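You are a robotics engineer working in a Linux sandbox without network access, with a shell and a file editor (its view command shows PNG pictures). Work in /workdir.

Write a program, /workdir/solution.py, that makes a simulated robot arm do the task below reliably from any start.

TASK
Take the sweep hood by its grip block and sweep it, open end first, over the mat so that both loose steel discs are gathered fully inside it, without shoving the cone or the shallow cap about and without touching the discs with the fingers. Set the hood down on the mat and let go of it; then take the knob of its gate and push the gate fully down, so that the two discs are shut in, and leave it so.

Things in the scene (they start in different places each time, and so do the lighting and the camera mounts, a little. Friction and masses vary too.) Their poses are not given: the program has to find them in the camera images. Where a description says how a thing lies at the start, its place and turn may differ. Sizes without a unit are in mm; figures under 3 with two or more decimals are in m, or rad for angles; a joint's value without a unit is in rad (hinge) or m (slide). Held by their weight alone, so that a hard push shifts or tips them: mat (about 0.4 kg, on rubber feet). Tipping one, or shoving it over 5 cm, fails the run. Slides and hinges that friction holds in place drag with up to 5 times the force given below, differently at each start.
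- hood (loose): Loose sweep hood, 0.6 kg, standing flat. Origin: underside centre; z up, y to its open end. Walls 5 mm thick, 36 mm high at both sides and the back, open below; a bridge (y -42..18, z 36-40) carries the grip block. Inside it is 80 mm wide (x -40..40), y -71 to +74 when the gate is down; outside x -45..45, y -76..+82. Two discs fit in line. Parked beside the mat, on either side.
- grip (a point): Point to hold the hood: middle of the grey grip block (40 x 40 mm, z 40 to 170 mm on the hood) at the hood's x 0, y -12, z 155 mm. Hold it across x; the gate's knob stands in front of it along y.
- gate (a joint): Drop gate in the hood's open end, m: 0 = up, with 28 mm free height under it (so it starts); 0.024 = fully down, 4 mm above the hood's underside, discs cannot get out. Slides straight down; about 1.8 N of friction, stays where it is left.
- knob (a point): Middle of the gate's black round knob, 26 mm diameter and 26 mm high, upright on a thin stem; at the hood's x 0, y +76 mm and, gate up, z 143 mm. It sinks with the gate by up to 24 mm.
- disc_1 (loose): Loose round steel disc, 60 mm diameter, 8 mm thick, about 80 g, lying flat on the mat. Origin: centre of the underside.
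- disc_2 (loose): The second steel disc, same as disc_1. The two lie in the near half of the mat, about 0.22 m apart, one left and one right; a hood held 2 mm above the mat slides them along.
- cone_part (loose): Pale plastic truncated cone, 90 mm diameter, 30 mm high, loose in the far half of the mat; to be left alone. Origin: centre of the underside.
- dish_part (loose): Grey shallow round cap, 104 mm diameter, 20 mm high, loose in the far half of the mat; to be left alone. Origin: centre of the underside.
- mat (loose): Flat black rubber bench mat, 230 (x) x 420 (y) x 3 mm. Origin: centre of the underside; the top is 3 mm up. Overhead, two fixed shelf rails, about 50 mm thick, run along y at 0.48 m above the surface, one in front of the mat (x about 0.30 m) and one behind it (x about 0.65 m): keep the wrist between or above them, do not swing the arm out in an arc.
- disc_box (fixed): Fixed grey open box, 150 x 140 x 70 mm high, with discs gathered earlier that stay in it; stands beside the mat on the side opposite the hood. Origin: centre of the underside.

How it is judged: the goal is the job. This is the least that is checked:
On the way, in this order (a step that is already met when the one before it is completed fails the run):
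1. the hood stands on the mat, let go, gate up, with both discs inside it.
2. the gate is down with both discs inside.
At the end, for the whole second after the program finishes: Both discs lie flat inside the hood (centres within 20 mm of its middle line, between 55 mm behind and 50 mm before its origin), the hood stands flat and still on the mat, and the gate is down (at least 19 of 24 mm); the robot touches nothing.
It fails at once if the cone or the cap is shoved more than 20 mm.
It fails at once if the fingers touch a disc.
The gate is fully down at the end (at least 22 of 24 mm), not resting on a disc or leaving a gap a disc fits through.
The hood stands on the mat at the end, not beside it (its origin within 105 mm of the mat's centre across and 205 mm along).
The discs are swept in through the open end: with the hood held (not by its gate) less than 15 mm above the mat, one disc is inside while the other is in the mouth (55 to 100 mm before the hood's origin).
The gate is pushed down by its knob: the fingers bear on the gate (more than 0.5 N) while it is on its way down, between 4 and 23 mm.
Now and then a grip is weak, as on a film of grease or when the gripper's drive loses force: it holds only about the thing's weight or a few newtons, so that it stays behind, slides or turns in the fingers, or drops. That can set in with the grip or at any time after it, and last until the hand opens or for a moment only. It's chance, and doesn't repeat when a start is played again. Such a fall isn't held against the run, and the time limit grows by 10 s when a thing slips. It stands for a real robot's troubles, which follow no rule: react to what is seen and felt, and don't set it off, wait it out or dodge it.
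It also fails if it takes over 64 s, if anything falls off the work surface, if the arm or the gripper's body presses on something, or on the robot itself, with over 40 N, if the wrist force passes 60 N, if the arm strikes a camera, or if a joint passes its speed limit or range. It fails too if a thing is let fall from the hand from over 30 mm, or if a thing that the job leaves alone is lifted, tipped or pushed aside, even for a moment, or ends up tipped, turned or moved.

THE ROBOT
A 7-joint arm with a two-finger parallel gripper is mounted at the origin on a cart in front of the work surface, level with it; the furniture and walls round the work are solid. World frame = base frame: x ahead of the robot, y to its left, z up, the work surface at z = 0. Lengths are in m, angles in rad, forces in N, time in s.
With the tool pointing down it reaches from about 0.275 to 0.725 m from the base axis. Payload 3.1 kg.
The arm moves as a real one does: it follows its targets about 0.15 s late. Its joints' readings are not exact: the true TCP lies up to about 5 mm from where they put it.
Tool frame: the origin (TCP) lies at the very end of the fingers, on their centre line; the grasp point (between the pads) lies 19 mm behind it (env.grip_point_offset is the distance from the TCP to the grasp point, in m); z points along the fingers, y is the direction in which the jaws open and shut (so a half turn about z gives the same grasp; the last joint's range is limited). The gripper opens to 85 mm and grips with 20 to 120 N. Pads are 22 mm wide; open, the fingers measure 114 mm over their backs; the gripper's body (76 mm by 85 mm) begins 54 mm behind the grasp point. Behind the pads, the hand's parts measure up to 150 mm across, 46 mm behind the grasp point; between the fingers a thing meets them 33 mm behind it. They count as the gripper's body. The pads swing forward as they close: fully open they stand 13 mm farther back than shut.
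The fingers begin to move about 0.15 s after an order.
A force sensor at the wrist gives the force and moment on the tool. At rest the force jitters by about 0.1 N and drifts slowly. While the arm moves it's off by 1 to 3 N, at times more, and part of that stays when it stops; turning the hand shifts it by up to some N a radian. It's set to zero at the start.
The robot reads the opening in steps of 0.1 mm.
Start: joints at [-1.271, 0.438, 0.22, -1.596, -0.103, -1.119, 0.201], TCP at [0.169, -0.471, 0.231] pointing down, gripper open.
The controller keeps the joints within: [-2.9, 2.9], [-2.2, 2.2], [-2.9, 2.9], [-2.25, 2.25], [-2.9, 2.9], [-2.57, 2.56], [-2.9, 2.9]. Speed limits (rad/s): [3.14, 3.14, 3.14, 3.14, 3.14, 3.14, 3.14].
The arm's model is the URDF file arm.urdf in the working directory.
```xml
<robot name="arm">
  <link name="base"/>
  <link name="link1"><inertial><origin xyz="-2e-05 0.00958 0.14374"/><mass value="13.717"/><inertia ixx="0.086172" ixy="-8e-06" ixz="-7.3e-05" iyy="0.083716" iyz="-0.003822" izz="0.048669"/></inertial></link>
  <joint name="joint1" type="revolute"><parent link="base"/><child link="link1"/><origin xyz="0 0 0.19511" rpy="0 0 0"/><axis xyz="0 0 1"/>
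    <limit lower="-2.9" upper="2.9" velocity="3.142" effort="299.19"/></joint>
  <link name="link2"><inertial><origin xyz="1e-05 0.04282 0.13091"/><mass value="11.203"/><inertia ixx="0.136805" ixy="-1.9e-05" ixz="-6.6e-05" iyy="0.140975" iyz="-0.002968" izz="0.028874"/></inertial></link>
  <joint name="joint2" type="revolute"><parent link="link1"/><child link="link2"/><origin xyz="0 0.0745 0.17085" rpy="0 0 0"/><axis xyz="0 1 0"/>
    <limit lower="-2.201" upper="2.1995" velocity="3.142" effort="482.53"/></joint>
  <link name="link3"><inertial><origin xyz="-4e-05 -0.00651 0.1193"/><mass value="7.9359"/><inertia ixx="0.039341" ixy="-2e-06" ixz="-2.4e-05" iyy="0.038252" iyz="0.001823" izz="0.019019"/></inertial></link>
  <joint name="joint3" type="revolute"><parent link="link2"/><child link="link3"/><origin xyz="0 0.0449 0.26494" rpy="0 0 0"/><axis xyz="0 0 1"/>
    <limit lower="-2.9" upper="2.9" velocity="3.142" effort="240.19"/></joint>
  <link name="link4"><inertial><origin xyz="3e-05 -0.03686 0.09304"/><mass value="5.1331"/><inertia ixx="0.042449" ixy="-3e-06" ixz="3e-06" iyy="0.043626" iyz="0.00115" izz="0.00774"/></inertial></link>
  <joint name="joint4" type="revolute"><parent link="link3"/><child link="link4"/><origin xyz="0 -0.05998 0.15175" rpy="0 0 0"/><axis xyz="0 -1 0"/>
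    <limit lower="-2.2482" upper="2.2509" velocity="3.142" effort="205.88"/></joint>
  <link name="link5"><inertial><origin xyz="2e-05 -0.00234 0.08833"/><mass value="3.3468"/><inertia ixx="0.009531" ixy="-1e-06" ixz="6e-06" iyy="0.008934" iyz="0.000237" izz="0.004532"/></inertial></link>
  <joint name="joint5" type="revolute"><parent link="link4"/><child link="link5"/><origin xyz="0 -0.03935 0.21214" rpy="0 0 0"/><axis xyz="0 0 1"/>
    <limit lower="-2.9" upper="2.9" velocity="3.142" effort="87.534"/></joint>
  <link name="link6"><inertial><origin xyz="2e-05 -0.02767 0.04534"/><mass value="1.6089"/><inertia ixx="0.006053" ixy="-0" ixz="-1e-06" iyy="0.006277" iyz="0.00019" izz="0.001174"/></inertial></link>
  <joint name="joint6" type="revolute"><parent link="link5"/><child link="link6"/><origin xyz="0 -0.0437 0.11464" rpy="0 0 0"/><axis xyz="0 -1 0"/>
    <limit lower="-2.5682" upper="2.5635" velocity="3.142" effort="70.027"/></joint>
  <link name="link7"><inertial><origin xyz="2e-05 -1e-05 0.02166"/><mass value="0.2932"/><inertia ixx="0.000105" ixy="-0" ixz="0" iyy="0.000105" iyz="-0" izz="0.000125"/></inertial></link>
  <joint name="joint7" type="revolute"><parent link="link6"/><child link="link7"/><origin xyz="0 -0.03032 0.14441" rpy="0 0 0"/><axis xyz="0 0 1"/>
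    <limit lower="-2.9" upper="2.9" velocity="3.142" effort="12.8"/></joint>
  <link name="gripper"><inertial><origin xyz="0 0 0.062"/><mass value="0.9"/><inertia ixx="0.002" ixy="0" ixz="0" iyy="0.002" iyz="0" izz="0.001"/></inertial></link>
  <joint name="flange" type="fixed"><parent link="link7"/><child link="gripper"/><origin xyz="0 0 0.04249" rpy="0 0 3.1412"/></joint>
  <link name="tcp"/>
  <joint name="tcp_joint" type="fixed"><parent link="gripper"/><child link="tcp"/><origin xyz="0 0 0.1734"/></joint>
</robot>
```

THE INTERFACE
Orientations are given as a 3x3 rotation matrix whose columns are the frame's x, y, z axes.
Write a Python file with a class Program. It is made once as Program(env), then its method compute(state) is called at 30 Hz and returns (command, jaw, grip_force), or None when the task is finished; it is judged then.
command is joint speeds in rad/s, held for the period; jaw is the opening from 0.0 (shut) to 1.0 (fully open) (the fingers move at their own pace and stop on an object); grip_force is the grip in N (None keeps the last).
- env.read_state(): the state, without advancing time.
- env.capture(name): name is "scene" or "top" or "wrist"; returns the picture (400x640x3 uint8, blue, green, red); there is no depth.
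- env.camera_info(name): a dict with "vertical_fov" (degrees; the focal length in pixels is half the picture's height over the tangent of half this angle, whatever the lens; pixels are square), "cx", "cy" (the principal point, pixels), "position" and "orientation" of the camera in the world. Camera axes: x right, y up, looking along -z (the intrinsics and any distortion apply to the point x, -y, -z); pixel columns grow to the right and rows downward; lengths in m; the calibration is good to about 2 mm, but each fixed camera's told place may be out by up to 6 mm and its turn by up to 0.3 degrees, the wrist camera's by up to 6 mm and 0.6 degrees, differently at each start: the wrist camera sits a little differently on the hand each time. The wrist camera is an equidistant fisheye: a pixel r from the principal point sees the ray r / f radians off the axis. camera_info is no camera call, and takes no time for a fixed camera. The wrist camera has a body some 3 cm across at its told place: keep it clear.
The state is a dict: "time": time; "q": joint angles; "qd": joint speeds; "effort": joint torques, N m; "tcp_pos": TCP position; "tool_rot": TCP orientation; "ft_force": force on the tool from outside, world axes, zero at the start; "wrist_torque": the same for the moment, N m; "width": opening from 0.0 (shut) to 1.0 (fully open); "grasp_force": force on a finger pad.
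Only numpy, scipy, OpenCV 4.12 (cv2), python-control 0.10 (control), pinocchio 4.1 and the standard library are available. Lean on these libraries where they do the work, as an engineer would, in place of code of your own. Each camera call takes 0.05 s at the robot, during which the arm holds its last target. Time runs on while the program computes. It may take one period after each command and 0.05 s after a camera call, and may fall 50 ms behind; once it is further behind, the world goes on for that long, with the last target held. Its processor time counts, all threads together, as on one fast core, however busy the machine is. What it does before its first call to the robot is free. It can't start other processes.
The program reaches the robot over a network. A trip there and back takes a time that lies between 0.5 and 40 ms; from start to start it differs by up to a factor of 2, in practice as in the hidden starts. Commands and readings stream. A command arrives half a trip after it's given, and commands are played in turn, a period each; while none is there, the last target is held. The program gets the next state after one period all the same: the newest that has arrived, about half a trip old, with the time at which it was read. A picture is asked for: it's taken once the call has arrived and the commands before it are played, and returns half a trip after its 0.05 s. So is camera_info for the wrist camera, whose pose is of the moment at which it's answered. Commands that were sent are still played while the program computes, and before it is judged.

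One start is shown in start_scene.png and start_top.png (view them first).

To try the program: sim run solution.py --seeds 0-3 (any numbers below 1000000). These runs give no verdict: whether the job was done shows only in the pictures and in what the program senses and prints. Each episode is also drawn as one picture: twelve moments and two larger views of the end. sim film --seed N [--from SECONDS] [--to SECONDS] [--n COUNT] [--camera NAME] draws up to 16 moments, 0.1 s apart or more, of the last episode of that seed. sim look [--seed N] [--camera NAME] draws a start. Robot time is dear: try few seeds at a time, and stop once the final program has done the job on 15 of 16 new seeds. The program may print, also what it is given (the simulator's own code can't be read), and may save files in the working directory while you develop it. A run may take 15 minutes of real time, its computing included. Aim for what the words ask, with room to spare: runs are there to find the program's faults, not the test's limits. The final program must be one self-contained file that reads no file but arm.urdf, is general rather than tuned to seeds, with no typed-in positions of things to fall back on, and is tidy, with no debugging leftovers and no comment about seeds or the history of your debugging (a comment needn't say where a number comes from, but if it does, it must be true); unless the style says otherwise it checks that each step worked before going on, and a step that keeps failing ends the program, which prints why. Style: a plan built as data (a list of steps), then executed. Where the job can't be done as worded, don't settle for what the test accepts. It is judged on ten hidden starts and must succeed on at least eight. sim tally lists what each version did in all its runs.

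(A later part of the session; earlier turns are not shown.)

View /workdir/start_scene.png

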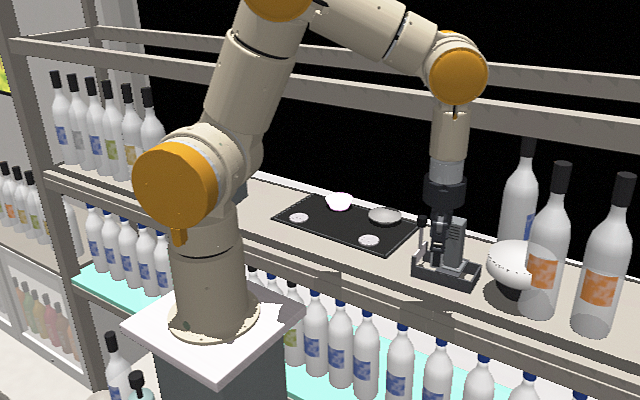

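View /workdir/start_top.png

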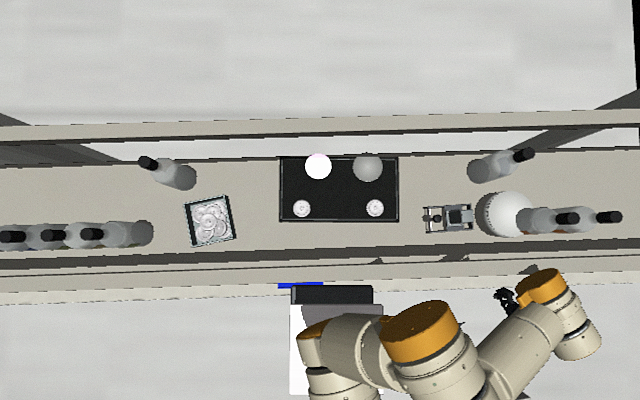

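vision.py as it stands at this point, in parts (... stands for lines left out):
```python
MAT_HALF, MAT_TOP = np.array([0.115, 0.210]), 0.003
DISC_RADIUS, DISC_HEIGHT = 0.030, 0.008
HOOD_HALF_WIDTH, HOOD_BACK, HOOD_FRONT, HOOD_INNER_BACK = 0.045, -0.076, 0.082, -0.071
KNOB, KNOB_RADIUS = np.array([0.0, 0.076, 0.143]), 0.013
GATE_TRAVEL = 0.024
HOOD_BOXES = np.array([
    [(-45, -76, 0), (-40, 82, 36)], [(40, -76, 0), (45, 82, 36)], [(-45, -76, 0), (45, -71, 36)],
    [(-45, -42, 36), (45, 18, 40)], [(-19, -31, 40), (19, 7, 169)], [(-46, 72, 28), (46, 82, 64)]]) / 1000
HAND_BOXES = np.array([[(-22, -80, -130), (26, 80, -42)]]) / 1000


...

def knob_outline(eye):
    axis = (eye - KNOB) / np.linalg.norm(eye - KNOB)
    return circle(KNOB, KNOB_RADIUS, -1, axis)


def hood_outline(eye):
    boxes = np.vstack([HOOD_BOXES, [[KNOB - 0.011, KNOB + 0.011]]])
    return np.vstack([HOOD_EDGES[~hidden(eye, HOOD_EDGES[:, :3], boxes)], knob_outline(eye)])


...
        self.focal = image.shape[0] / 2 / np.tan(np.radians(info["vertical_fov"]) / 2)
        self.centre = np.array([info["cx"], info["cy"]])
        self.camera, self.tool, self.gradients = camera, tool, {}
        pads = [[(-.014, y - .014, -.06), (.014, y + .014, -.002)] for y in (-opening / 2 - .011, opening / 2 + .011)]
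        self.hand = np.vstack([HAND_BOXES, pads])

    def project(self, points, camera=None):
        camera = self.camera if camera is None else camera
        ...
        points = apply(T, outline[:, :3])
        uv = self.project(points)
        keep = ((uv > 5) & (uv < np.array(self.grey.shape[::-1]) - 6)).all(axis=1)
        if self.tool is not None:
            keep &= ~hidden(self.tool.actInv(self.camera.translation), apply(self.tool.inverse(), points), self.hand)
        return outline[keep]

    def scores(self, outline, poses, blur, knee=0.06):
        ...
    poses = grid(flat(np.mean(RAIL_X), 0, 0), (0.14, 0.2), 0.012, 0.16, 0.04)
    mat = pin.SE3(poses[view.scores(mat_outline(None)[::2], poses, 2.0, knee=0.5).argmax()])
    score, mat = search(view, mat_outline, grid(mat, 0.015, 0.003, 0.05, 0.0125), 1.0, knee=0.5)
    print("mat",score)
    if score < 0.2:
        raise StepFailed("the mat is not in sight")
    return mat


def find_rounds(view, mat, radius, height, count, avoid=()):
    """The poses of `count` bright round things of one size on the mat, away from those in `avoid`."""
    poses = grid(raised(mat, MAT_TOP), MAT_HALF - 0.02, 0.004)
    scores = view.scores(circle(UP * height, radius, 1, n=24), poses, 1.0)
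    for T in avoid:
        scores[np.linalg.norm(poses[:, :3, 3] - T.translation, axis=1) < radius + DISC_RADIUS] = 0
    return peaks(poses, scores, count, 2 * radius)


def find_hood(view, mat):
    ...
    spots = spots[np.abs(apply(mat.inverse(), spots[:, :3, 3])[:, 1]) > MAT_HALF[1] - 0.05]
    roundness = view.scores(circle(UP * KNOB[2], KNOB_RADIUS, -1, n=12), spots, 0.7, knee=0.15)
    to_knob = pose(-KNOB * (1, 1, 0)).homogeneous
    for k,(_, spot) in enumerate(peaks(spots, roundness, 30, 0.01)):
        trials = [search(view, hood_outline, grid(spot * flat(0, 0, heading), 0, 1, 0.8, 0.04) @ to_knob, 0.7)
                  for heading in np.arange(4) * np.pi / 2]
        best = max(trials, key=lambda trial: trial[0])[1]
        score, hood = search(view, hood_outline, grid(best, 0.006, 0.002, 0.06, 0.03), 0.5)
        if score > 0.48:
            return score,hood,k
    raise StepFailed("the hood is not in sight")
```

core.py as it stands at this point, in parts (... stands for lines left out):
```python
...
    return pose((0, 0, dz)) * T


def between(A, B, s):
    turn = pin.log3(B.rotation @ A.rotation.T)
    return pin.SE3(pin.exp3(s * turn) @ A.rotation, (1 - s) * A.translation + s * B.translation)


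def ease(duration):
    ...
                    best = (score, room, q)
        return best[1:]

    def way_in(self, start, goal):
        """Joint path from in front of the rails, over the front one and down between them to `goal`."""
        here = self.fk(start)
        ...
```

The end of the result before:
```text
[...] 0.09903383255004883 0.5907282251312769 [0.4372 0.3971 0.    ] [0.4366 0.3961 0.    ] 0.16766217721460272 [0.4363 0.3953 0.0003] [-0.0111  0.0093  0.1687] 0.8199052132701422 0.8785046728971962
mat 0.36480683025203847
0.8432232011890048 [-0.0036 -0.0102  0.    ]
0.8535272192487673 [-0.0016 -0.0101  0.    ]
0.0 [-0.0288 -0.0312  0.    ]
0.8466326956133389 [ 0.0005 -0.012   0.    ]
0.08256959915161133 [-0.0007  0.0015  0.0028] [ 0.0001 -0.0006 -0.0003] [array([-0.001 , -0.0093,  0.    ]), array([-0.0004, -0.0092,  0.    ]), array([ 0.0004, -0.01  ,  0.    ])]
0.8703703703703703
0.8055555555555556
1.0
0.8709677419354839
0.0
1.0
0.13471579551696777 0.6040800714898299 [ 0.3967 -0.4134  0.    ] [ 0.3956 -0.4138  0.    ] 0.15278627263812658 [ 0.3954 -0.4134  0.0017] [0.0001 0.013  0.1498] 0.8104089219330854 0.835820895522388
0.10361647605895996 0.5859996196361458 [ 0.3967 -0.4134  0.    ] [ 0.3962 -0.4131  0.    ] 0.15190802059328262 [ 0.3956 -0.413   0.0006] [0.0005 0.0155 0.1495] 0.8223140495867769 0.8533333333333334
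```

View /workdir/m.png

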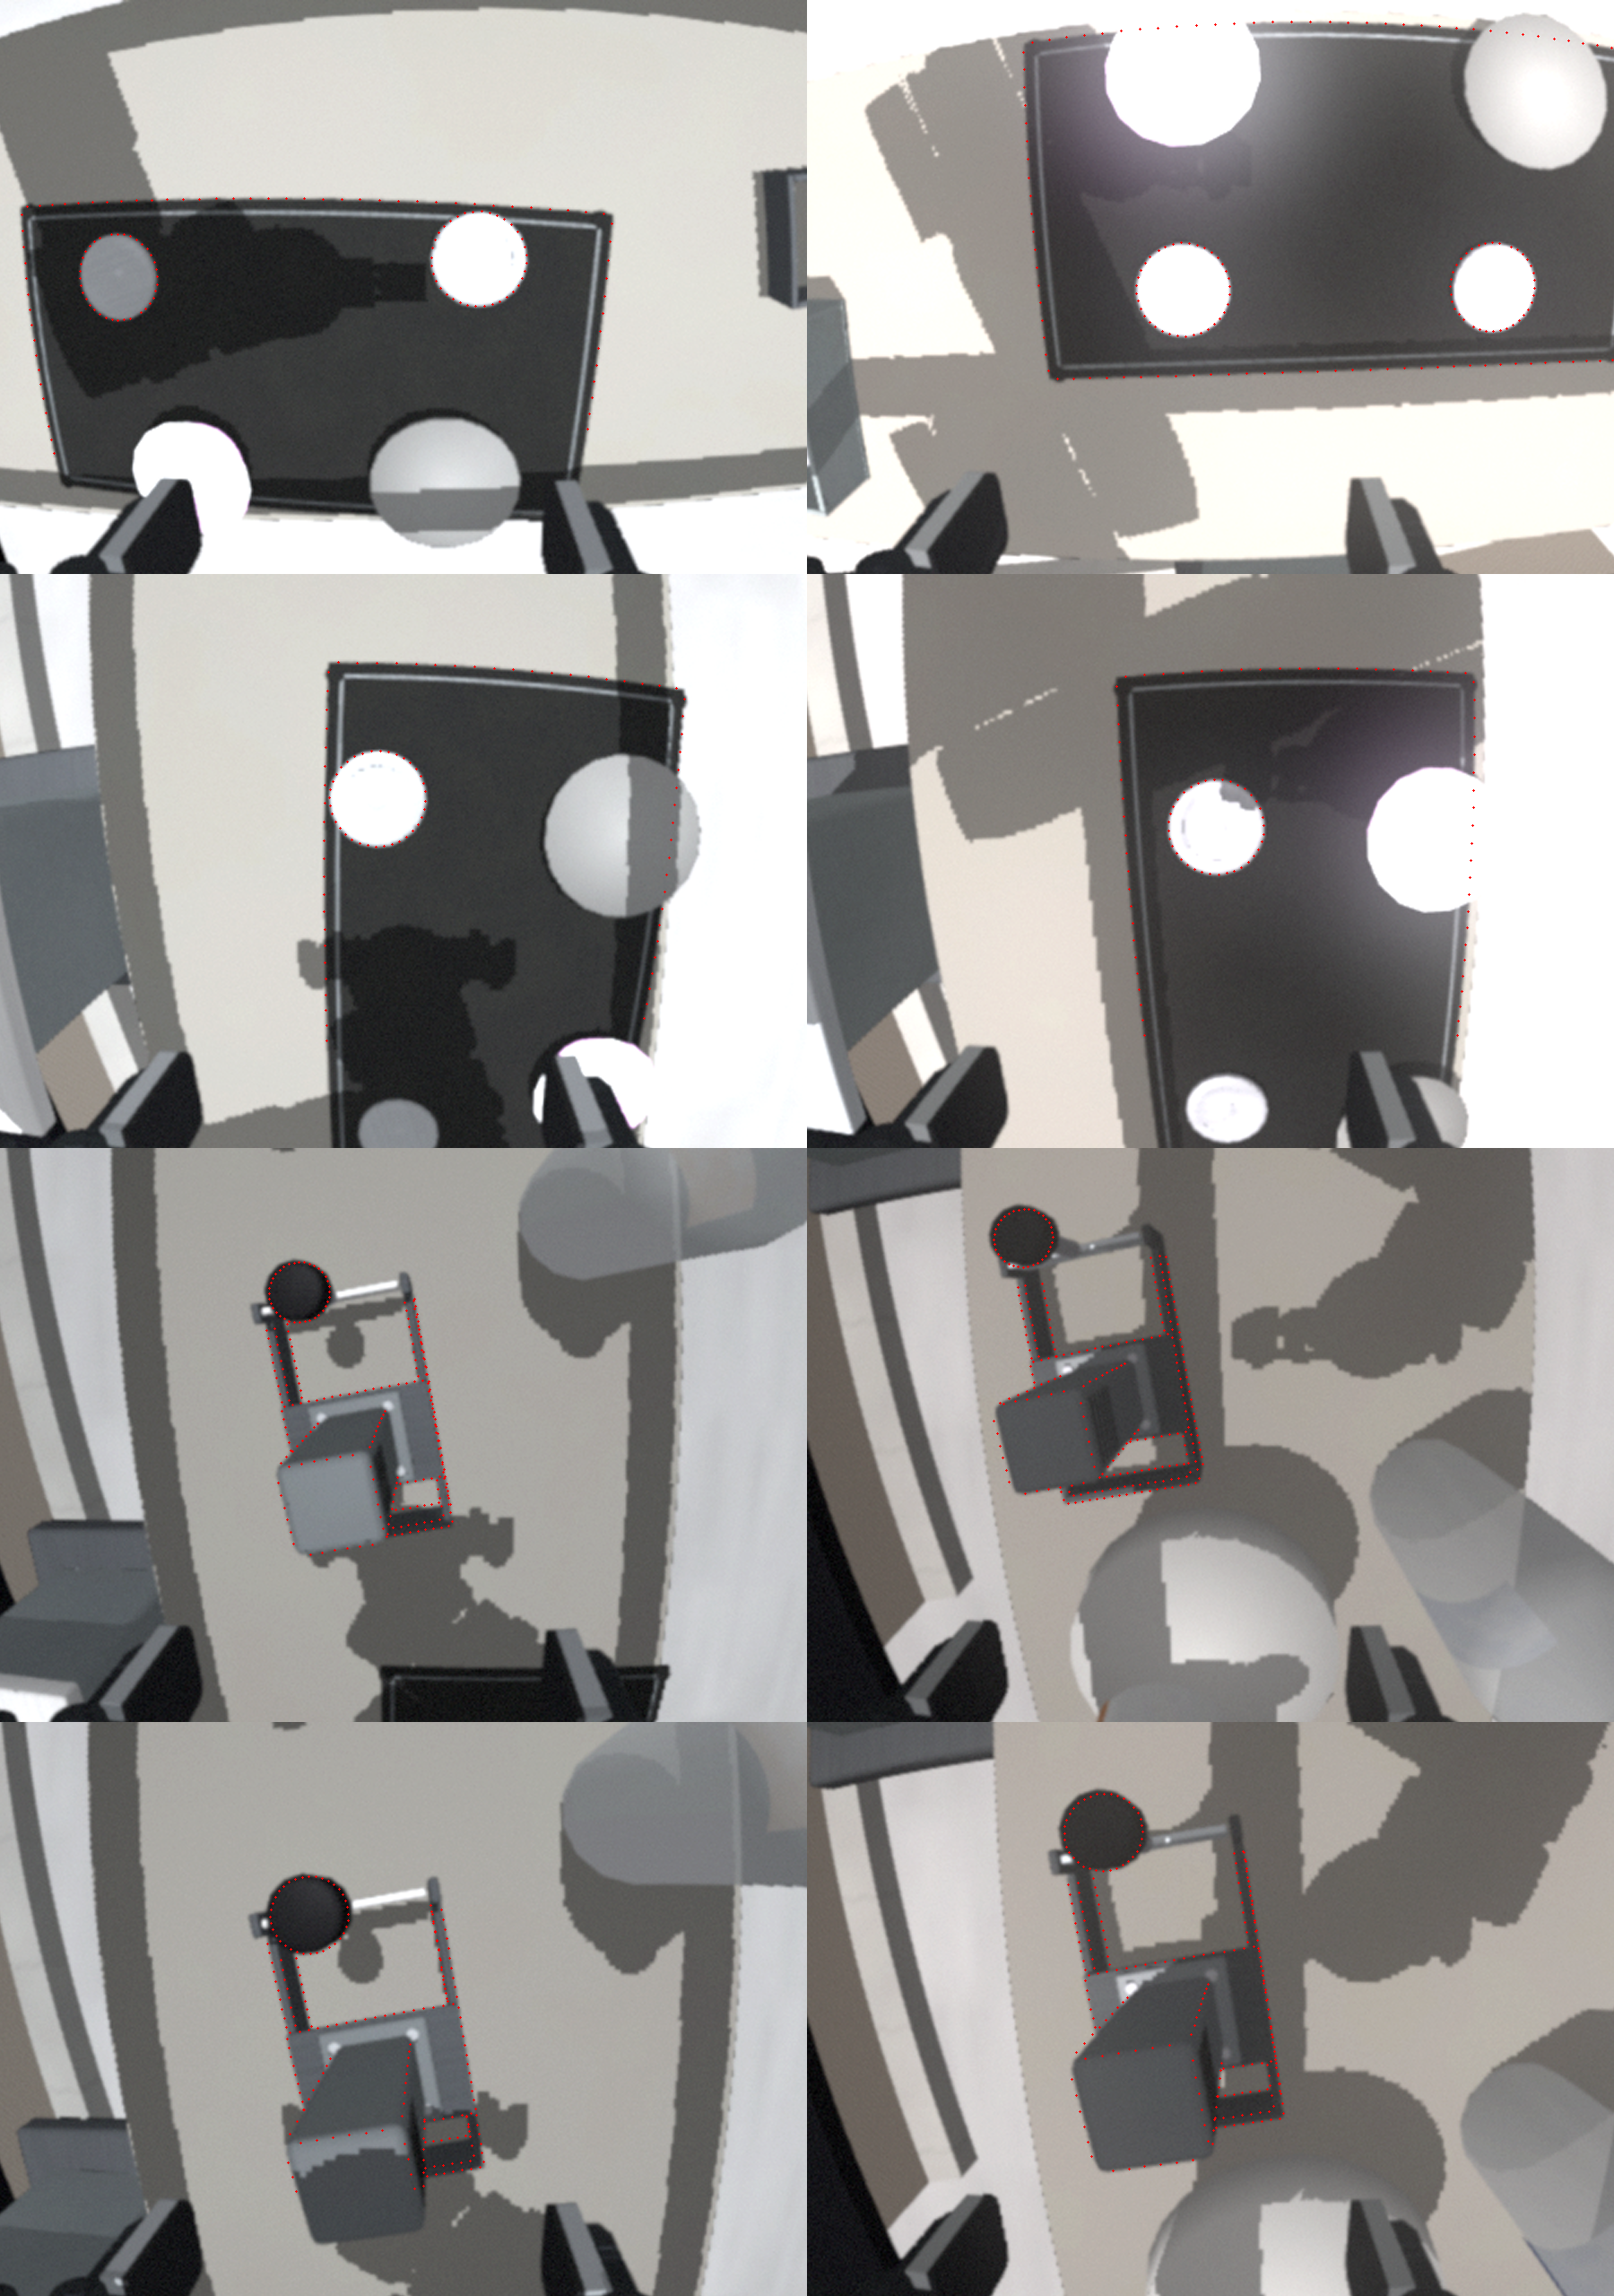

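```bash
cd /workdir; python3 - <<'E'
s=open('vision.py').read()
s=s.replace("HAND_BOXES = np.array([[(-22, -80, -130), (26, 80, -42)]]) / 1000",
"""KNOB_BOX = np.array([KNOB - 0.012, KNOB + 0.012])
HAND_BOXES = np.array([[(-22, -80, -130), (22, 80, -78)], [(-20, -80, -130), (20, -25, -56)],
                       [(-20, 25, -130), (20, 80, -56)]]) / 1000""")
s=s.replace("KNOB, KNOB_RADIUS = np.array([0.0, 0.076, 0.143]), 0.013","KNOB, KNOB_OUTLINE_RADIUS = np.array([0.0, 0.076, 0.143]), 0.014").replace("KNOB_RADIUS","KNOB_OUTLINE_RADIUS")
s=s.replace("[(-46, 72, 28), (46, 82, 64)]]) / 1000","[(-46, 72, 28), (46, 82, 64)],\n    [(-13, 63, 131), (13, 89, 155)]]) / 1000").replace("KNOB_BOX = np.array([KNOB - 0.012, KNOB + 0.012])\n","")
s=s.replace("    boxes = np.vstack([HOOD_BOXES, [[KNOB - 0.011, KNOB + 0.011]]])\n","").replace("HOOD_EDGES[:, :3], boxes)","HOOD_EDGES[:, :3], HOOD_BOXES)")
s=s.replace('''        pads = [[(-.014, y - .014, -.06), (.014, y + .014, -.002)] for y in (-opening / 2 - .011, opening / 2 + .011)]
        self.hand = np.vstack([HAND_BOXES, pads])
''','''        pads = [[(-.014, y - .011, -.06), (.014, y + .011, -.002)] for y in (-opening / 2 - .009, opening / 2 + .009)]
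        self.blockers = [] if tool is None else [(tool, np.vstack([HAND_BOXES, pads]))]
''')
s=s.replace('''        if self.tool is not None:
            keep &= ~hidden(self.tool.actInv(self.camera.translation), apply(self.tool.inverse(), points), self.hand)
''','''        for frame, boxes in self.blockers:
            keep &= ~hidden(frame.actInv(self.camera.translation), apply(frame.inverse(), points), boxes)
''')
s=s.replace('    print("mat",score)\n','').replace("return score,hood,k","return hood").replace("for k,(_, spot) in enumerate(peaks(spots, roundness, 30, 0.01)):","for _, spot in peaks(spots, roundness, 30, 0.01):")
s=s.replace('''def find_rounds(view, mat, radius, height, count, avoid=()):
    """The poses of `count` bright round things of one size on the mat, away from those in `avoid`."""''','''def find_rounds(view, mat, name, radius, height, count, avoid=()):
    """The poses of `count` bright round things of one size on the mat, away from those in `avoid`."""''')
s=s.replace("    return peaks(poses, scores, count, 2 * radius)\n","""    found = peaks(poses, scores, count, 2 * radius)
    if found[-1][0] < 0.35:
        raise StepFailed(f"the {name} is not in sight")
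    return [T for _, T in found]
""")
open('vision.py','w').write(s)
s=open('core.py').read()
s=s.replace('''def between(A, B, s):
    turn = pin.log3(B.rotation @ A.rotation.T)
    return pin.SE3(pin.exp3(s * turn) @ A.rotation, (1 - s) * A.translation + s * B.translation)
''','''def between(A, B, spin, s):
    """The pose a share s of the way from A to B, turning by `spin` about the vertical on the way."""
    tilt = pin.log3(pin.exp3(-spin * UP) @ B.rotation @ A.rotation.T)
    rotation = pin.exp3(s * spin * UP) @ pin.exp3(s * tilt) @ A.rotation
    return pin.SE3(rotation, (1 - s) * A.translation + s * B.translation)
''')
s=s.replace('''    def way_in(''','''    def straight(self, start, T, flipped, speed):
        """Joint path that takes the tool to T on a straight line, at a mean speed of at most `speed`."""
        goal = self.posture(T, flipped, start[2])[1]
        if goal is None:
            raise StepFailed("the pose is out of reach")
        here = self.fk(start)
        spin = yaw_of(T) - yaw_of(here)
        spin += 2 * np.pi * np.round((start[6] - goal[6] - spin) / (2 * np.pi))
        distance = np.linalg.norm(T.translation - here.translation)
        duration = max(distance / speed, (np.abs(goal - start) / MEAN_JOINT_SPEED).max(), 0.3 + distance ** 0.5)
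        path = [start]
        for s in ease(duration):
            path.append(self.ik(between(here, T, spin, s), start[2] + s * (goal[2] - start[2]), path[-1], JOINT_LIMIT + 0.03))
            if path[-1] is None:
                raise StepFailed("the way leads out of reach")
        room = min(map(self.clearance, path[::3]))
        DBG("   move %.1fs room %.0f q3 %.1f" % (duration, room * 1000, goal[2]))
        if room < 0:
            raise StepFailed("the way leads into a rail")
        return path[1:]

    def way_in(''')
s=s.replace("SWIVELS =","MEAN_JOINT_SPEED = np.array([0.6, 0.6, 0.6, 0.6, 0.8, 0.8, 1.2])\nSWIVELS =")
open('core.py','w').write(s)
E
cat > task.py <<'E'


# ---------------------------------------------------------------- the job

JAW_SPAN = 0.085
GRIP = pose((0, -0.012, 0.138)) * TOOL_DOWN     # the tool on the grip block, in the hood's frame
HOOD_FORCE, KNOB_FORCE = 90.0, 70.0
LOOK_RISE = 0.065                               # from the grip up to where the hood is looked at
CARRY_GAP, ENTRY_GAP, SWEEP_GAP = 0.012, 0.005, 0.0025      # the hood's height above the mat
GATE_STOP_FORCE = 16.0                          # well above the gate's friction of up to 9 N
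CONE_RADIUS, CAP_RADIUS = 0.045, 0.052
HOOD_CORNERS = np.array([(x, y, 0) for x in (-HOOD_HALF_WIDTH, HOOD_HALF_WIDTH) for y in (HOOD_BACK, HOOD_FRONT)])

Step = namedtuple("Step", "name action args holding tries", defaults=((), False, 1))

PLAN = [
    Step("survey the bench", "survey", tries=3),
    Step("reach in between the rails", "reach_in"),
    Step("measure the mat and the discs", "measure", tries=2),
    Step("take the hood", "take_hood", tries=3),
    Step("lift the hood", "lift", (CARRY_GAP,), True, 4),
    Step("carry it to the end of the mat", "carry", ("arrival", CARRY_GAP, 0.12), True, 4),
    Step("turn its mouth to the discs", "carry", ("start", CARRY_GAP, 0.12), True, 4),
    Step("sweep in the first disc", "sweep", ("first", ENTRY_GAP), True, 4),
    Step("feel the height of the mat", "touch_mat", (), True, 4),
    Step("sweep in the second disc", "sweep", ("second", SWEEP_GAP), True, 4),
    Step("bring the hood wholly over the mat", "carry", ("park", SWEEP_GAP, 0.03), True, 4),
    Step("set the hood down", "touch_mat", (), True, 4),
    Step("let go", "let_go"),
    Step("check that both discs are inside", "inspect", tries=2),
    Step("push the gate down", "shut_gate", tries=4),
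    Step("check the result", "inspect", tries=2),
]


def gap_to(hood, centre, radius):
    """Distance from the hood's footprint to a round thing."""
    p = hood.actInv(centre)[:2]
    return np.linalg.norm(p - np.clip(p, HOOD_CORNERS[0, :2], HOOD_CORNERS[-1, :2])) - radius


class Program:
    """Runs PLAN. Each action is a generator that yields once per control period."""

    def __init__(self, env):
        self.env, self.arm = env, Arm()
        self.state = env.read_state()
        self.target = self.state["q"].copy()
        self.velocity = np.zeros(7)
        self.jaw, self.grip_force = 1.0, HOOD_FORCE
        self.forces = deque([self.state["ft_force"]], maxlen=5)
        self.wrist_info = env.camera_info("wrist")
        self.mount = self.tool().inverse() * pin.SE3(self.wrist_info["orientation"], self.wrist_info["position"])
        self.flipped = False        # whether the wrist works rolled over
        self.mat = self.hood = None
        self.discs, self.bystanders, self.stations = [], [], {}
        self.mat_level = MAT_TOP    # the hood's height, by the arm's readings, when it stands on the mat
        self.in_hand = None         # the hood in the tool frame while it is held
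        self.sight_bias = None      # from the hood as fitted in the hand to the hood as it is
        self.lifted = False
        self.gate_tried = False
        self.script = self.execute(PLAN)

    def compute(self, state):
        self.state = state
        self.forces.append(state["ft_force"])
        TICK(self)
        self.velocity = np.zeros(7)
        try:
            next(self.script)
        except StopIteration:
            END(self)
            return None
        return self.velocity, self.jaw, self.grip_force

    def execute(self, plan):
        for step in plan:
            for attempt in range(step.tries):
                try:
                    DBG("%.1f %s" % (self.state["time"], step.name))
                    if attempt and step.holding:
                        yield from self.secure_hood()
                    yield from getattr(self, step.action)(*step.args) or ()
                    break
                except StepFailed as fault:
                    print(f"{self.state['time']:.1f} s, {step.name}: {fault}")
            else:
                print(f"Giving up: could not {step.name}.")
                return
        print("Done: both discs are shut in the hood.")

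    # ------------------------------------------------------------ motion and sensing

    def tool(self):
        return self.arm.fk(self.state["q"])

    def force(self, samples=5):
        return np.mean(list(self.forces)[-samples:], axis=0)

    def go_to(self, q):
        self.velocity, self.target = (q - self.target) / DT, q.copy()
        yield

    def wait(self, seconds):
        for _ in range(round(seconds / DT)):
            yield

    def settle(self):
        """Wait for the arm to catch up with its target."""
        yield from self.wait(0.25)
        for _ in range(12):
            if np.abs(self.state["qd"]).max() < 0.012:
                return
            yield

    def halt(self):
        """Stop where the arm is rather than where its target has got to."""
        there, here = self.target, self.state["q"] + 0.05 * self.state["qd"]
        for q in np.linspace(there, here, 2 + int(np.abs(here - there).max() / (1.5 * DT)))[1:]:
            yield from self.go_to(q)
        yield from self.settle()

    def move(self, T, speed=0.25, guard=None):
        """Straight move of the tool; `guard` names what has gone wrong, if anything, to break it off."""
        for q in self.arm.straight(self.target, T, self.flipped, speed):
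            yield from self.go_to(q)
            fault = guard and guard()
            if fault:
                yield from self.halt()
                raise StepFailed(fault)

    def force_guard(self, vertical, sideways=np.inf):
        rest = self.force()

        def guard():
            change = self.force(3) - rest
            PEAK(change)
            if abs(change[2]) > vertical or np.hypot(*change[:2]) > sideways:
                return f"unexpected force of {np.round(change, 1)} N"
            if self.in_hand is not None and not self.jaws_on(0.040):
                return "the hood has left the jaws"

        return guard

    def press(self, depth, force, speed, rest=None):
        """Go down until something pushes back with `force`; tells whether it did within `depth`."""
        rest = self.force() if rest is None else rest
        start = self.arm.fk(self.target)
        for down in np.arange(0, depth + 0.25 * speed, speed * DT):
            if self.force(2)[2] - rest[2] > force:
                DBG("   contact", down, self.force(1) - rest, self.tool().translation)
                yield from self.halt()
                DBG("   after", self.force(1) - rest, self.tool().translation)
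                return True
            q = self.arm.ik(raised(start, -min(down, depth)), self.target[2], self.target, JOINT_LIMIT + 0.03)
            if q is None:
                raise StepFailed("the way down leads out of reach")
            yield from self.go_to(q)
        return False

    def set_jaws(self, opening, force=None):
        """Move the jaws and wait until they stand still."""
        self.jaw, self.grip_force = opening / JAW_SPAN, force or self.grip_force
        yield from self.wait(0.3)
        widths = deque(maxlen=5)
        for _ in range(45):
            widths.append(self.state["width"] * JAW_SPAN)
            if len(widths) == 5 and np.ptp(widths) < 3e-4:
                return
            yield

    def jaws_on(self, size):
        return abs(self.state["width"] * JAW_SPAN - size) < 0.005

    def look(self):
        image = self.env.capture("wrist")
        self.state = self.env.read_state()
        tool = self.tool()
        SHOT(self, image)
        return View(image, self.wrist_info, tool * self.mount, tool, self.state["width"] * JAW_SPAN)

    def roomiest(self, poses, wanted):
        """The first of the tool poses that leaves `wanted` room to the rails, or else the one that leaves most."""
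        rooms = [min(self.arm.posture(T, self.flipped)[0], wanted) for T in poses]
        DBG("   rooms", np.round(rooms, 3))
        return int(np.argmax(rooms))

    # ------------------------------------------------------------ finding things

    def survey(self):
        info = self.env.camera_info("top")
        view = View(self.env.capture("top"), info, pin.SE3(info["orientation"], info["position"]))
        self.mat = find_mat(view)
        self.hood = find_hood(view, self.mat)
        self.discs = find_rounds(view, self.mat, "disc", DISC_RADIUS, DISC_HEIGHT, 2)
        self.discs.sort(key=lambda T: np.linalg.norm(T.translation - self.hood.translation))
        cone = find_rounds(view, self.mat, "cone", CONE_RADIUS, 0.030, 1, self.discs)
        cap = find_rounds(view, self.mat, "cap", CAP_RADIUS, 0.015, 1, self.discs + cone)
        self.bystanders = [(cone[0].translation, CONE_RADIUS), (cap[0].translation, CAP_RADIUS)]
        # The forearm lies to one side of the tool; rolling the wrist over puts it on the other.
        usual, rolled = (self.arm.posture(self.hood * GRIP, flipped)[0] for flipped in (False, True))
        self.flipped = usual < 0.02 and rolled > usual
        DBG("   hood", self.hood.translation, yaw_of(self.hood), usual, rolled, self.flipped)

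    def viewpoint(self, yaw):
        """A tool pose midway between the rails from which the whole mat shows."""
        return flat(np.mean(RAIL_X), self.mat.translation[1] + 0.08, yaw, 0.25) * TOOL_DOWN

    def first_viewpoint(self):
        return self.viewpoint(np.pi / 2 if self.flipped else -np.pi / 2)

    def reach_in(self):
        goal = self.arm.posture(self.first_viewpoint(), self.flipped)[1]
        if goal is None:
            raise StepFailed("the mat is out of reach")
        for q in self.arm.way_in(self.target, goal):
            yield from self.go_to(q)

    def measure(self):
        """Look from two sides, which fixes the wrist camera's mount along with the mat and the discs."""
        views = []
        for T in (self.first_viewpoint(), self.viewpoint(0.0)):
            if not self.arm.fk(self.target).isApprox(T, 1e-3):
                yield from self.move(T)
            yield from self.settle()
            views.append(self.look())
        self.target = self.state["q"].copy()
        discs = [search(views[0], disc_outline, grid(T, 0.03, 0.002), 1.0)[1] for T in self.discs]
        shift = np.mean([new.translation - old.translation for new, old in zip(discs, self.discs)], axis=0)
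        things = [(mat_outline, pose(shift) * self.mat, ON_PLANE)] + [(disc_outline, T, ROUND) for T in discs]
        (mat, *discs), correction = fit(views, things, MOUNT_ERROR, (12, 6, 3, 1.5))
        support = [views[0].support(disc_outline, T) for T in discs] + [v.support(mat_outline, mat) for v in views]
        DBG("   support", np.round(support, 2), correction.translation, pin.log3(correction.rotation))
        if min(support) < 0.55:
            raise StepFailed("the pictures do not agree on the mat and the discs")
        shift = np.mean([new.translation - old.translation for new, old in zip(discs, self.discs)], axis=0)
        self.bystanders = [(centre + shift, radius) for centre, radius in self.bystanders]
        self.mat, self.discs, self.hood = mat, discs, pose(shift) * self.hood
        self.mount = self.mount * correction
        self.lay_out_sweep()

    def lay_out_sweep(self):
        """The hood's stations on the line through the two discs, beginning on the side where it is parked."""
        first, second = (T.translation * (1, 1, 0) for T in self.discs)
        ahead = (second - first) / np.linalg.norm(second - first)
        heading = np.arctan2(-ahead[0], ahead[1])
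        start = first - ahead * (HOOD_FRONT + DISC_RADIUS + 0.028)
        # The second disc ends up three radii from the back wall, pushed on a little by the first.
        end = second - ahead * (HOOD_INNER_BACK + 3 * DISC_RADIUS - 0.003)
        reverse = np.cos(heading - yaw_of(self.hood)) < 0
        room = MAT_HALF[0] - HOOD_HALF_WIDTH - 0.008
        across, along, _ = self.mat.actInv(end)
        self.stations = {
            "arrival": flat(*start[:2], heading + np.pi * reverse),
            "start": flat(*start[:2], heading),
            "first": flat(*(first - 0.025 * ahead)[:2], heading),
            "second": flat(*end[:2], heading),
            "park": self.mat * flat(np.clip(across, -room, room), along, 0 if ahead[1] > 0 else np.pi)}
        way = [flat(*p[:2], heading) for p in np.linspace(start, end, 10)] + [self.stations["park"]]
        gap = min(gap_to(T, centre, radius) for T in way for centre, radius in self.bystanders)
        DBG("   gap", gap, first, second, across, along)
        if gap < 0:
            raise StepFailed("the cone or the cap is in the way of the sweep")

    def locate_hood(self, spread, turn):
        """Look down on the standing hood and update its pose; returns the view."""
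        yield from self.move(raised(self.hood * GRIP, LOOK_RISE))
        yield from self.settle()
        view = self.look()
        rough = search(view, hood_outline, grid(self.hood, spread, 0.004, turn, 0.05), 2.5)[1]
        rough = search(view, hood_outline, grid(rough, 0.004, 0.001, 0.04, 0.02), 1.0)[1]
        hood = fit([view], [(hood_outline, rough, RESTING)])[0][0]
        DBG("   hood", (self.hood.inverse() * hood).translation, pin.log3((self.hood.inverse() * hood).rotation), view.support(hood_outline, hood))
        DRAW(self, view, hood_outline, hood)
        if view.support(hood_outline, hood) < 0.55:
            raise StepFailed("the hood is not standing where it was expected")
        x, y, _ = apply(hood, GRIP.translation)
        self.hood = flat(x, y, yaw_of(hood), self.hood.translation[2]) * pose(-GRIP.translation * (1, 1, 0))
        return view

    def sight_held_hood(self, view, expected):
        """The hood's pose in the tool frame as the picture shows it, or None if it is not near `expected`."""
        hood = fit([view], [(hood_outline, view.tool * expected, IN_JAWS)], reaches=(6, 3, 1.5))[0][0]
        DRAW(self, view, hood_outline, hood)
        d = (view.tool * expected).inverse() * hood
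        DBG("   held", d.translation * 1000, pin.log3(d.rotation), "%.2f" % view.support(hood_outline, hood), self.force(), self.state["width"] * 85, self.state["grasp_force"], "z %.1f" % (1000 * ((view.tool * expected).translation[2] - self.mat_level)), (self.state["q"] - self.target) * 1000)
        return view.tool.inverse() * hood if view.support(hood_outline, hood) > 0.55 else None

    def hood_has_slipped(self, view):
        expected = self.in_hand * self.sight_bias.inverse()
        seen = self.sight_held_hood(view, expected)
        if seen is None or not self.jaws_on(0.040):
            return True
        moved = np.abs(apply(expected.inverse() * seen, HOOD_CORNERS) - HOOD_CORNERS).max(axis=0)
        return moved[1] > 0.004 or moved[2] > 0.002

    def check_grip(self):
        yield from self.settle()
        view = self.look()
        if self.hood_has_slipped(view):
            raise StepFailed("the hood has slipped")
        return view

    def disc_in_hood(self, view, hood, y):
        """Where in the hood's frame the disc expected on its middle line at `y` lies."""
        view.blockers.append((hood, HOOD_BOXES))
        rough = search(view, disc_outline, grid(hood * pose((0, y, 0)), (0.012, 0.024), 0.002), 1.0)[1]
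        disc = fit([view], [(disc_outline, rough, ROUND)], reaches=(3, 1.5))[0][0]
        support = view.support(disc_outline, disc)
        DRAW(self, view, disc_outline, disc)
        DBG("   disc", hood.actInv(disc.translation) * 1000, support, len(view.visible(disc_outline, disc)))
        view.blockers.pop()
        if support < 0.6:
            raise StepFailed("a disc does not show inside the hood")
        return hood.actInv(disc.translation)

    # ------------------------------------------------------------ handling the hood

    def take_hood(self, spread=0.016, turn=0.15):
        if self.jaw < 1:
            yield from self.let_go()
        yield from self.locate_hood(spread, turn)
        # Close to the front rail the wrist needs room: lean away, tipping the hood a little onto its far edge.
        side = np.sign(self.hood.rotation[0, 0])
        edge = pose((side * HOOD_HALF_WIDTH, 0, 0))
        grips = [self.hood * edge * pose(rotvec=(0, side * roll, 0)) * edge.inverse() * GRIP
                 for roll in np.arange(0, 0.051, 0.01)]
        grip = grips[self.roomiest(grips, 0.012)]
        yield from self.move(raised(grip, LOOK_RISE - 0.015))
        yield from self.move(grip, 0.08, self.force_guard(10.0))
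        yield from self.settle()
        yield from self.set_jaws(0.0, HOOD_FORCE)
        nominal = GRIP.inverse()
        seen = self.sight_held_hood(self.look(), nominal)
        if seen is None or not self.jaws_on(0.040):
            raise StepFailed("the jaws have not closed on the grip block")
        if not self.lifted:
            # Taken from the level bench the hood sits square in the jaws, whatever the fit says.
            square = nominal * pose((nominal.inverse() * seen).translation * (0, 1, 1))
            self.sight_bias = seen.inverse() * square
            self.mat_level = (self.hood * GRIP * square).translation[2] + MAT_TOP
        self.in_hand = seen * self.sight_bias

    def held_hood(self):
        return self.arm.fk(self.target) * self.in_hand

    def move_hood(self, hood, speed, guard=None):
        yield from self.move(hood * self.in_hand.inverse(), speed, guard)

    def lift(self, gap):
        """Bring the hood to `gap` above the mat's level where it is."""
        hood = self.held_hood()
        height = self.mat_level + gap
        if abs(hood.translation[2] - height) > 0.001:
            yield from self.move_hood(raised(hood, height - hood.translation[2]), 0.03)
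            yield from self.check_grip()
            self.lifted = True

    def carry(self, station, gap, speed):
        yield from self.lift(gap)
        hood, goal = self.held_hood(), raised(self.stations[station], self.mat_level + gap)
        turn = np.linalg.norm(pin.log3(hood.rotation.T @ goal.rotation))
        if turn > 0.01 or np.linalg.norm(goal.translation - hood.translation) > 0.001:
            # Turning the hand shifts the sideways force reading.
            yield from self.move_hood(goal, speed, self.force_guard(4.0, 6.0 + 6.0 * turn))
            yield from self.check_grip()

    def sweep(self, station, gap):
        yield from self.lift(gap)
        hood, goal = self.held_hood(), raised(self.stations[station], self.mat_level + gap)
        aside, behind, _ = goal.actInv(hood.translation)
        if abs(aside) > 0.002 or np.linalg.norm(pin.log3(hood.rotation.T @ goal.rotation)) > 0.01:
            yield from self.move_hood(goal * pose((0, behind, 0)), 0.03)
            yield from self.settle()
        yield from self.move_hood(goal, 0.08, self.force_guard(4.0, 6.0))
        view = yield from self.check_grip()
        self.disc_in_hood(view, raised(view.tool * self.in_hand, -gap), 0.022)

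    def touch_mat(self):
        touched = yield from self.press(self.held_hood().translation[2] - self.mat_level + 0.006, 2.5, 0.006)
        yield from self.check_grip()
        if not touched:
            raise StepFailed("the hood has not met the mat")
        DBG("   level change", (self.tool() * self.in_hand).translation[2] - self.mat_level)
        self.mat_level = (self.tool() * self.in_hand).translation[2]

    def let_go(self):
        if self.in_hand is not None:
            hood = self.tool() * self.in_hand
            on_mat = (np.abs(self.mat.actInv(hood.translation)[:2]) < MAT_HALF).all()
            self.hood = flat(*hood.translation[:2], yaw_of(hood), self.mat_level - (0 if on_mat else MAT_TOP))
        self.in_hand = None
        yield from self.set_jaws(JAW_SPAN)
        if self.state["width"] < 0.9:
            raise StepFailed("the jaws do not open")
        yield from self.move(raised(self.arm.fk(self.target), 0.05))

    def secure_hood(self):
        """After a fault: if the hood has moved in the jaws, put it down and take it afresh."""
        if self.in_hand is not None:
            if not self.hood_has_slipped(self.look()):
                return
            if self.jaws_on(0.040):
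                yield from self.press(self.held_hood().translation[2] - self.mat_level + MAT_TOP, 2.5, 0.012)
            yield from self.let_go()
        yield from self.take_hood((0.02, 0.06), 0.3)

    # ------------------------------------------------------------ the gate

    def inspect(self):
        view = yield from self.locate_hood(0.008, 0.05)
        self.disc_in_hood(view, self.hood, 0.022)
        yield from self.move(raised(self.hood * pose((0, -0.11, 0)) * GRIP, LOOK_RISE))
        yield from self.settle()
        self.disc_in_hood(self.look(), self.hood, -0.041)

    def shut_gate(self):
        # On a second try the knob may be anywhere in its travel: the pads reach lower, to span all of it.
        first_try, self.gate_tried = not self.gate_tried, True
        knob = self.hood * pose(KNOB - UP * (0 if first_try else 0.016))
        grips = [knob * pose(rotvec=(lean, 0, 0)) * pose((0, 0, -0.016)) * TOOL_DOWN for lean in (0, 0.1, 0.2)]
        grip = grips[self.roomiest([raised(T, -GATE_TRAVEL) for T in grips], 0.02)]
        self.jaw = 0.055 / JAW_SPAN
        yield from self.move(raised(grip, 0.07))
        yield from self.move(grip, 0.08, self.force_guard(10.0))
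        yield from self.settle()
        rest, top = self.force(), self.tool().translation[2]
        yield from self.set_jaws(0.0, KNOB_FORCE)
        held, stopped = self.jaws_on(0.026), False
        DBG("   knob", self.state["width"] * 85, self.force() - rest)
        if held:
            stopped = yield from self.press(GATE_TRAVEL + 0.005, GATE_STOP_FORCE, 0.01, rest)
        travel = top - self.tool().translation[2]
        DBG("   travel", travel, self.state["width"] * 85)
        yield from self.set_jaws(0.055)
        yield from self.move(raised(grip, 0.07))
        self.jaw = 1.0
        if not held:
            raise StepFailed("the jaws have not closed on the knob")
        if not stopped or (first_try and travel < GATE_TRAVEL - 0.002):
            raise StepFailed(f"the gate has not reached its stop after {travel * 1000:.0f} mm")
E
cat > dbg.py <<'E'
import pickle, hashlib
np.set_printoptions(precision=4, suppress=True, linewidth=200)
LOG, SHOTS, PK = [], [], [np.zeros(3)]
def DBG(*a):
    if PK[0].any(): print("   peak", PK[0].round(1)); PK[0] = np.zeros(3)
    print(*a)
def PEAK(c): PK[0] = np.where(abs(c) > abs(PK[0]), c, PK[0])
def TICK(s): LOG.append((s.state, s.target.copy(), s.jaw))
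def SHOT(s, im): SHOTS.append([im, s.state, s.mount.homogeneous, []])
def DRAW(s, v, sh, T): SHOTS[-1][3].append(v.project(apply(T, v.visible(sh, T)[:, :3])))
def END(s):
    h = hashlib.md5(s.env.camera_info('top')['position'].tobytes()).hexdigest()[:6]
    print('id', h); pickle.dump((LOG, SHOTS, s.wrist_info), open(f'data/r_{h}.pkl', 'wb'))
E
sed -i '1i from collections import deque, namedtuple\n' core.py
cat > mk.sh <<'E'
cat core.py vision.py task.py dbg.py > dev.py
E
cat > show.py <<'E'
import pickle,sys,cv2,numpy as np
L,S,_=pickle.load(open(f'data/r_{sys.argv[1]}.pkl','rb'));o=[]
for im,st,m,ds in S[2:]:
    b=(255*(im/200).clip(0,1)**.7).astype(np.uint8)[:,80:480];b=cv2.resize(b,None,fx=1.2,fy=1.2)
    for k,d in enumerate(ds):
        for u in d: cv2.circle(b,tuple(np.round((u-(80,0)+.5)*1.2-.5).astype(int)),1,(0,0,255) if k==0 else (0,200,0),-1)
    cv2.putText(b,'%.1f'%st['time'],(5,20),0,.6,(0,255,255));o.append(b)
while len(o)%4:o.append(0*o[0])
cv2.imwrite('m.png',np.vstack([np.hstack(o[i:i+4]) for i in range(0,len(o),4)]))
E
sh mk.sh; sim run dev.py --seeds 0
```

```text
seed 0: ran (49.79 s, 0.92 s of it while the program computed)
  peaks (forces smoothed over 0.04 s; joint_speed as a share of its limit): {'wrist_N': 29.81, 'joint_speed': 0.71}
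  printed:
    0.0 survey the bench
       hood [0.4426 0.401  0.    ] 0.16000000000000003 0.0016013613333306295 0.044630811001000706 True
    0.0 reach in between the rails
    4.4 measure the mat and the discs
       move 1.3s room 71 q3 0.9
       support [1.   1.   0.91 0.87] [-0.0049  0.0026  0.0031] [ 0.0019 -0.0122 -0.0006]
       gap 0.04599394699301651 [0.4673 0.1206 0.    ] [ 0.4743 -0.129   0.    ] -0.0634950329054819 -0.10863140365843535
    6.6 take the hood
       move 1.3s room 54 q3 0.9
       hood [ 0.0024 -0.0004  0.0014] [-0.0073  0.0053  0.0076] 0.8904109589041096
       rooms [0.012 0.012 0.012 0.012 0.012 0.012]
       move 0.4s room 45 q3 0.9
       move 0.6s room 33 q3 0.9
       peak [-0.5 -0.5  0.9]
       held [-0.8473 -1.3767  0.8917] [-0.0093  0.0003  0.0126] 0.95 [ -2.18   -11.7928   5.567 ] 38.464988290398125 93.72194051742554 z -2.6 [-0.1103 -0.4769  0.2102  0.4912  0.0254 -0.7066  0.4457]
    10.5 lift the hood
       move 0.5s room 33 q3 0.9
       held [ -0.2742  -0.3053 -13.7713] [ 0.0036  0.0007 -0.0001] 0.94 [ -3.7823 -11.3187  -4.1885] 38.57745901639344 51.28066956996918 z 11.2 [ 0.7361  1.0044 -0.0595 -1.0557 -0.8252 -0.7943  0.391 ]
    11.4 s, lift the hood: the hood has slipped
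    11.4 lift the hood
       held [ -0.2899  -0.1694 -13.9207] [ 0.0061  0.001  -0.0007] 0.93 [ -3.7823 -11.3187  -4.1885] 38.57745901639344 51.29035949707031 z 11.4 [ 0.7188  0.7641 -0.0673 -0.7843 -0.5015 -0.4488  0.2425]
       contact 0.0064 [-0.9972 -1.4587  6.4448] [0.4392 0.3864 0.1527]
       after [ 0.38   -0.5416  1.6523] [0.4399 0.3868 0.1512]
       move 0.5s room 37 q3 0.9
       move 0.3s room 51 q3 0.9
       hood [-0.0017 -0.0014  0.0005] [-0.006   0.0044  0.0079] 0.8977777777777778
       rooms [0.012 0.012 0.012 0.012 0.012 0.012]
       move 0.4s room 45 q3 0.9
       move 0.6s room 34 q3 0.9
       peak [ 1.1 -0.5  1.1]
       held [-0.9532 -0.7013  0.0793] [-0.0097  0.0003  0.0102] 0.92 [ -2.1237 -11.2931   5.1761] 38.464988290398125 94.07199382781982 z -2.6 [-0.9515 -0.5464  0.2588  0.5306  0.0648 -0.6539  0.0553]
       move 0.5s room 34 q3 0.9
       held [ 0.3807 -0.2156 -0.192 ] [-0.0014 -0.0017  0.0029] 0.90 [ -3.4683 -11.5773  -6.7838] 38.464988290398125 92.27127313613892 z 11.0 [-0.1099  1.2514 -0.192  -1.4678 -0.9962 -0.9213  0.627 ]
    17.5 carry it to the end of the mat
       move 1.1s room 32 q3 0.8
       peak [-1.4  2.4  1. ]
       held [0.1919 0.0548 0.0666] [ 0.0012 -0.0005  0.0018] 0.95 [ -4.2659 -10.7616  -6.9385] 38.464988290398125 92.16399908065796 z 11.9 [1.2527 0.5337 0.7558 0.1572 0.0148 0.103  0.2434]
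    19.0 turn its mouth to the discs
       move 2.6s room 32 q3 0.7
       peak [ 9.  10.3  0.9]
       held [0.3346 0.2015 0.2722] [ 0.0012 -0.0041 -0.0051] 0.80 [ 1.6989 -0.3381 -6.3427] 38.464988290398125 92.42498874664307 z 12.0 [-0.9088 -0.6743  0.3623 -1.1751 -0.1239 -0.138   0.304 ]
    22.0 sweep in the first disc
       move 0.4s room 32 q3 0.7
       held [0.2726 0.3506 0.4995] [ 0.0007  0.0003 -0.0035] 0.83 [ 1.3049 -0.6653 -6.6445] 38.464988290398125 92.39663600921631 z 5.1 [-0.17    0.2615  0.2405  0.8303  0.7151 -0.0463 -0.1571]
       move 1.4s room 32 q3 0.7
       peak [-1.   1.9 -0.5]
       held [0.387  0.0882 0.3374] [-0.0005 -0.0048 -0.0053] 0.84 [ 1.5627 -0.9031 -6.4026] 38.464988290398125 92.34562397003174 z 4.9 [ 0.7686  0.3031 -0.0148 -0.0917 -0.0065 -0.1296  0.202 ]
       disc [-1.9818 26.5533 -0.    ] 1.0 20
    24.6 feel the height of the mat
       contact 0.0054 [-0.8237  1.5886  4.4495] [0.4665 0.157  0.1432]
       after [-2.8075  3.3081 11.2143] [0.4666 0.1574 0.1429]
       held [0.3374 1.0679 0.1663] [ 0.0072 -0.0049 -0.0048] 0.84 [-1.1281  2.5573  5.0526] 38.464988290398125 93.7286102771759 z 1.0 [-0.0863  0.4222  0.2005  0.074  -0.0528 -0.1742  0.2137]
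       level change 0.0009714419329304195
    26.2 sweep in the second disc
       move 0.3s room 51 q3 0.7
       held [0.3079 1.2194 0.3647] [ 0.008  -0.0021 -0.0012] 0.88 [-0.8169  2.5633  5.6528] 38.464988290398125 93.73086333274841 z -0.1 [ 0.3069  4.8818  0.5802 -1.7707 -4.7613 -4.4677  2.9759]
       move 3.2s room 32 q3 0.7
    27.7 s, sweep in the second disc: unexpected force of [-1.2  3.7  5.6] N
       peak [-1.2  3.7  5.6]
    27.7 sweep in the second disc
       held [0.1964 0.3603 0.2502] [ 0.0024 -0.0044 -0.005 ] 0.82 [-2.9289 10.0339 14.397 ] 38.464988290398125 94.97604846954346 z 0.6 [-3.3138 -0.8777  1.2921 -1.4595  1.6026 -1.3695 -1.3626]
       move 0.3s room 52 q3 0.7
       held [0.2017 0.5468 0.2679] [ 0.0045 -0.0004 -0.0008] 0.86 [-1.3803  7.7577 11.1642] 38.464988290398125 94.49249267578125 z 0.6 [-3.8988  3.4026  2.7566 -3.0035 -2.3561 -4.9558  1.5221]
       move 3.2s room 32 q3 0.7
    29.5 s, sweep in the second disc: unexpected force of [-1.4  3.4  6.1] N
       peak [-1.4  3.4  6.1]
    29.5 sweep in the second disc
       held [-0.0448  0.9151  0.2791] [ 0.0054 -0.0029 -0.0038] 0.84 [2.2974 4.3171 5.8382] 38.464988290398125 93.58528017997742 z 0.7 [-5.3874 -0.5201 -0.685  -2.4594 -2.5699 -2.9923 -1.9359]
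       move 0.3s room 53 q3 0.7
       held [0.2942 1.0662 0.3772] [ 0.0063 -0.0007 -0.004 ] 0.86 [ 1.4223 -2.0226 -4.1433] 38.464988290398125 92.64711856842041 z 1.4 [ 0.0318  2.6211  1.4452 -1.0016  0.1168 -0.292   1.2614]
       move 0.3s room 52 q3 0.7
       move 3.2s room 32 q3 0.7
       peak [ 1.6  1.1 -1.2]
       held [ 0.4675 -0.1262  0.3423] [-0.0011 -0.0011  0.0022] 0.90 [ 1.4203  0.3277 -6.7739] 38.464988290398125 92.29182243347168 z 2.4 [ 0.1945  0.1218  0.0935 -0.3546  0.1687 -0.0811  0.1686]
       disc [-1.0366 18.1191 -0.    ] 1.0 21
    34.5 bring the hood wholly over the mat
       move 0.3s room 32 q3 0.7
       peak [-0.2  0.2  0.6]
       held [ 0.9202 -0.6207  0.0479] [-0.0034 -0.0015  0.011 ] 0.90 [ 1.9251  0.2375 -6.9457] 38.464988290398125 92.26684212684631 z 2.3 [-3.162   0.21    0.0801 -0.4059 -0.0507 -0.0948 -0.1279]
    35.3 set the hood down
       contact 0.003 [ 0.5743 -0.1846  3.2181] [ 0.4754 -0.1019  0.1438]
       after [0.5324 0.8285 7.4683] [ 0.4755 -0.1016  0.1436]
       held [0.8505 0.1548 0.2277] [ 0.0013 -0.0012  0.011 ] 0.92 [2.5026 1.1359 0.7334] 38.464988290398125 93.20871949195862 z 0.7 [ 0.2747  0.4262  0.1205  0.2417 -0.2307  0.0696  0.48  ]
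       level change 0.0006806054669021844
    36.4 let go
       move 0.5s room 32 q3 0.7
    37.6 check that both discs are inside
       move 0.4s room 61 q3 0.7
       hood [-0.0005  0.0001 -0.0002] [-0.005  -0.0081  0.0023] 0.8660714285714286
       disc [ 0.5831 18.6267  0.    ] 1.0 21
       move 0.6s room 70 q3 0.7
       disc [  3.152  -39.8154   0.    ] 1.0 17
    39.5 push the gate down
       rooms [0.003 0.014 0.02 ]
       move 0.8s room 67 q3 0.7
       move 0.9s room 31 q3 0.7
       peak [0.6 1.  0.8]
       knob 23.843793911007023 [-3.0838  0.4443  3.91  ]
       contact 0.026333333333333334 [-8.048   0.9865 19.306 ] [ 0.4722 -0.1931  0.109 ]
       after [-9.8338  1.1616 28.2515] [ 0.4722 -0.1934  0.1088]
       travel 0.024587995240519495 23.843793911007023
       move 0.6s room 19 q3 0.7
    46.2 check the result
       move 0.6s room 67 q3 0.7
       hood [ 0.0008 -0.0008 -0.0006] [-0.0033 -0.006  -0.0011] 0.7909090909090909
       disc [ 0.4346 18.7241  0.    ] 1.0 21
       move 0.6s room 70 q3 0.7
       disc [  3.5117 -39.1564   0.    ] 1.0 17
    Done: both discs are shut in the hood.
    id dded3d
seed 0 drawn, picture: /workdir/pics/film_21_0.png
1 run
```

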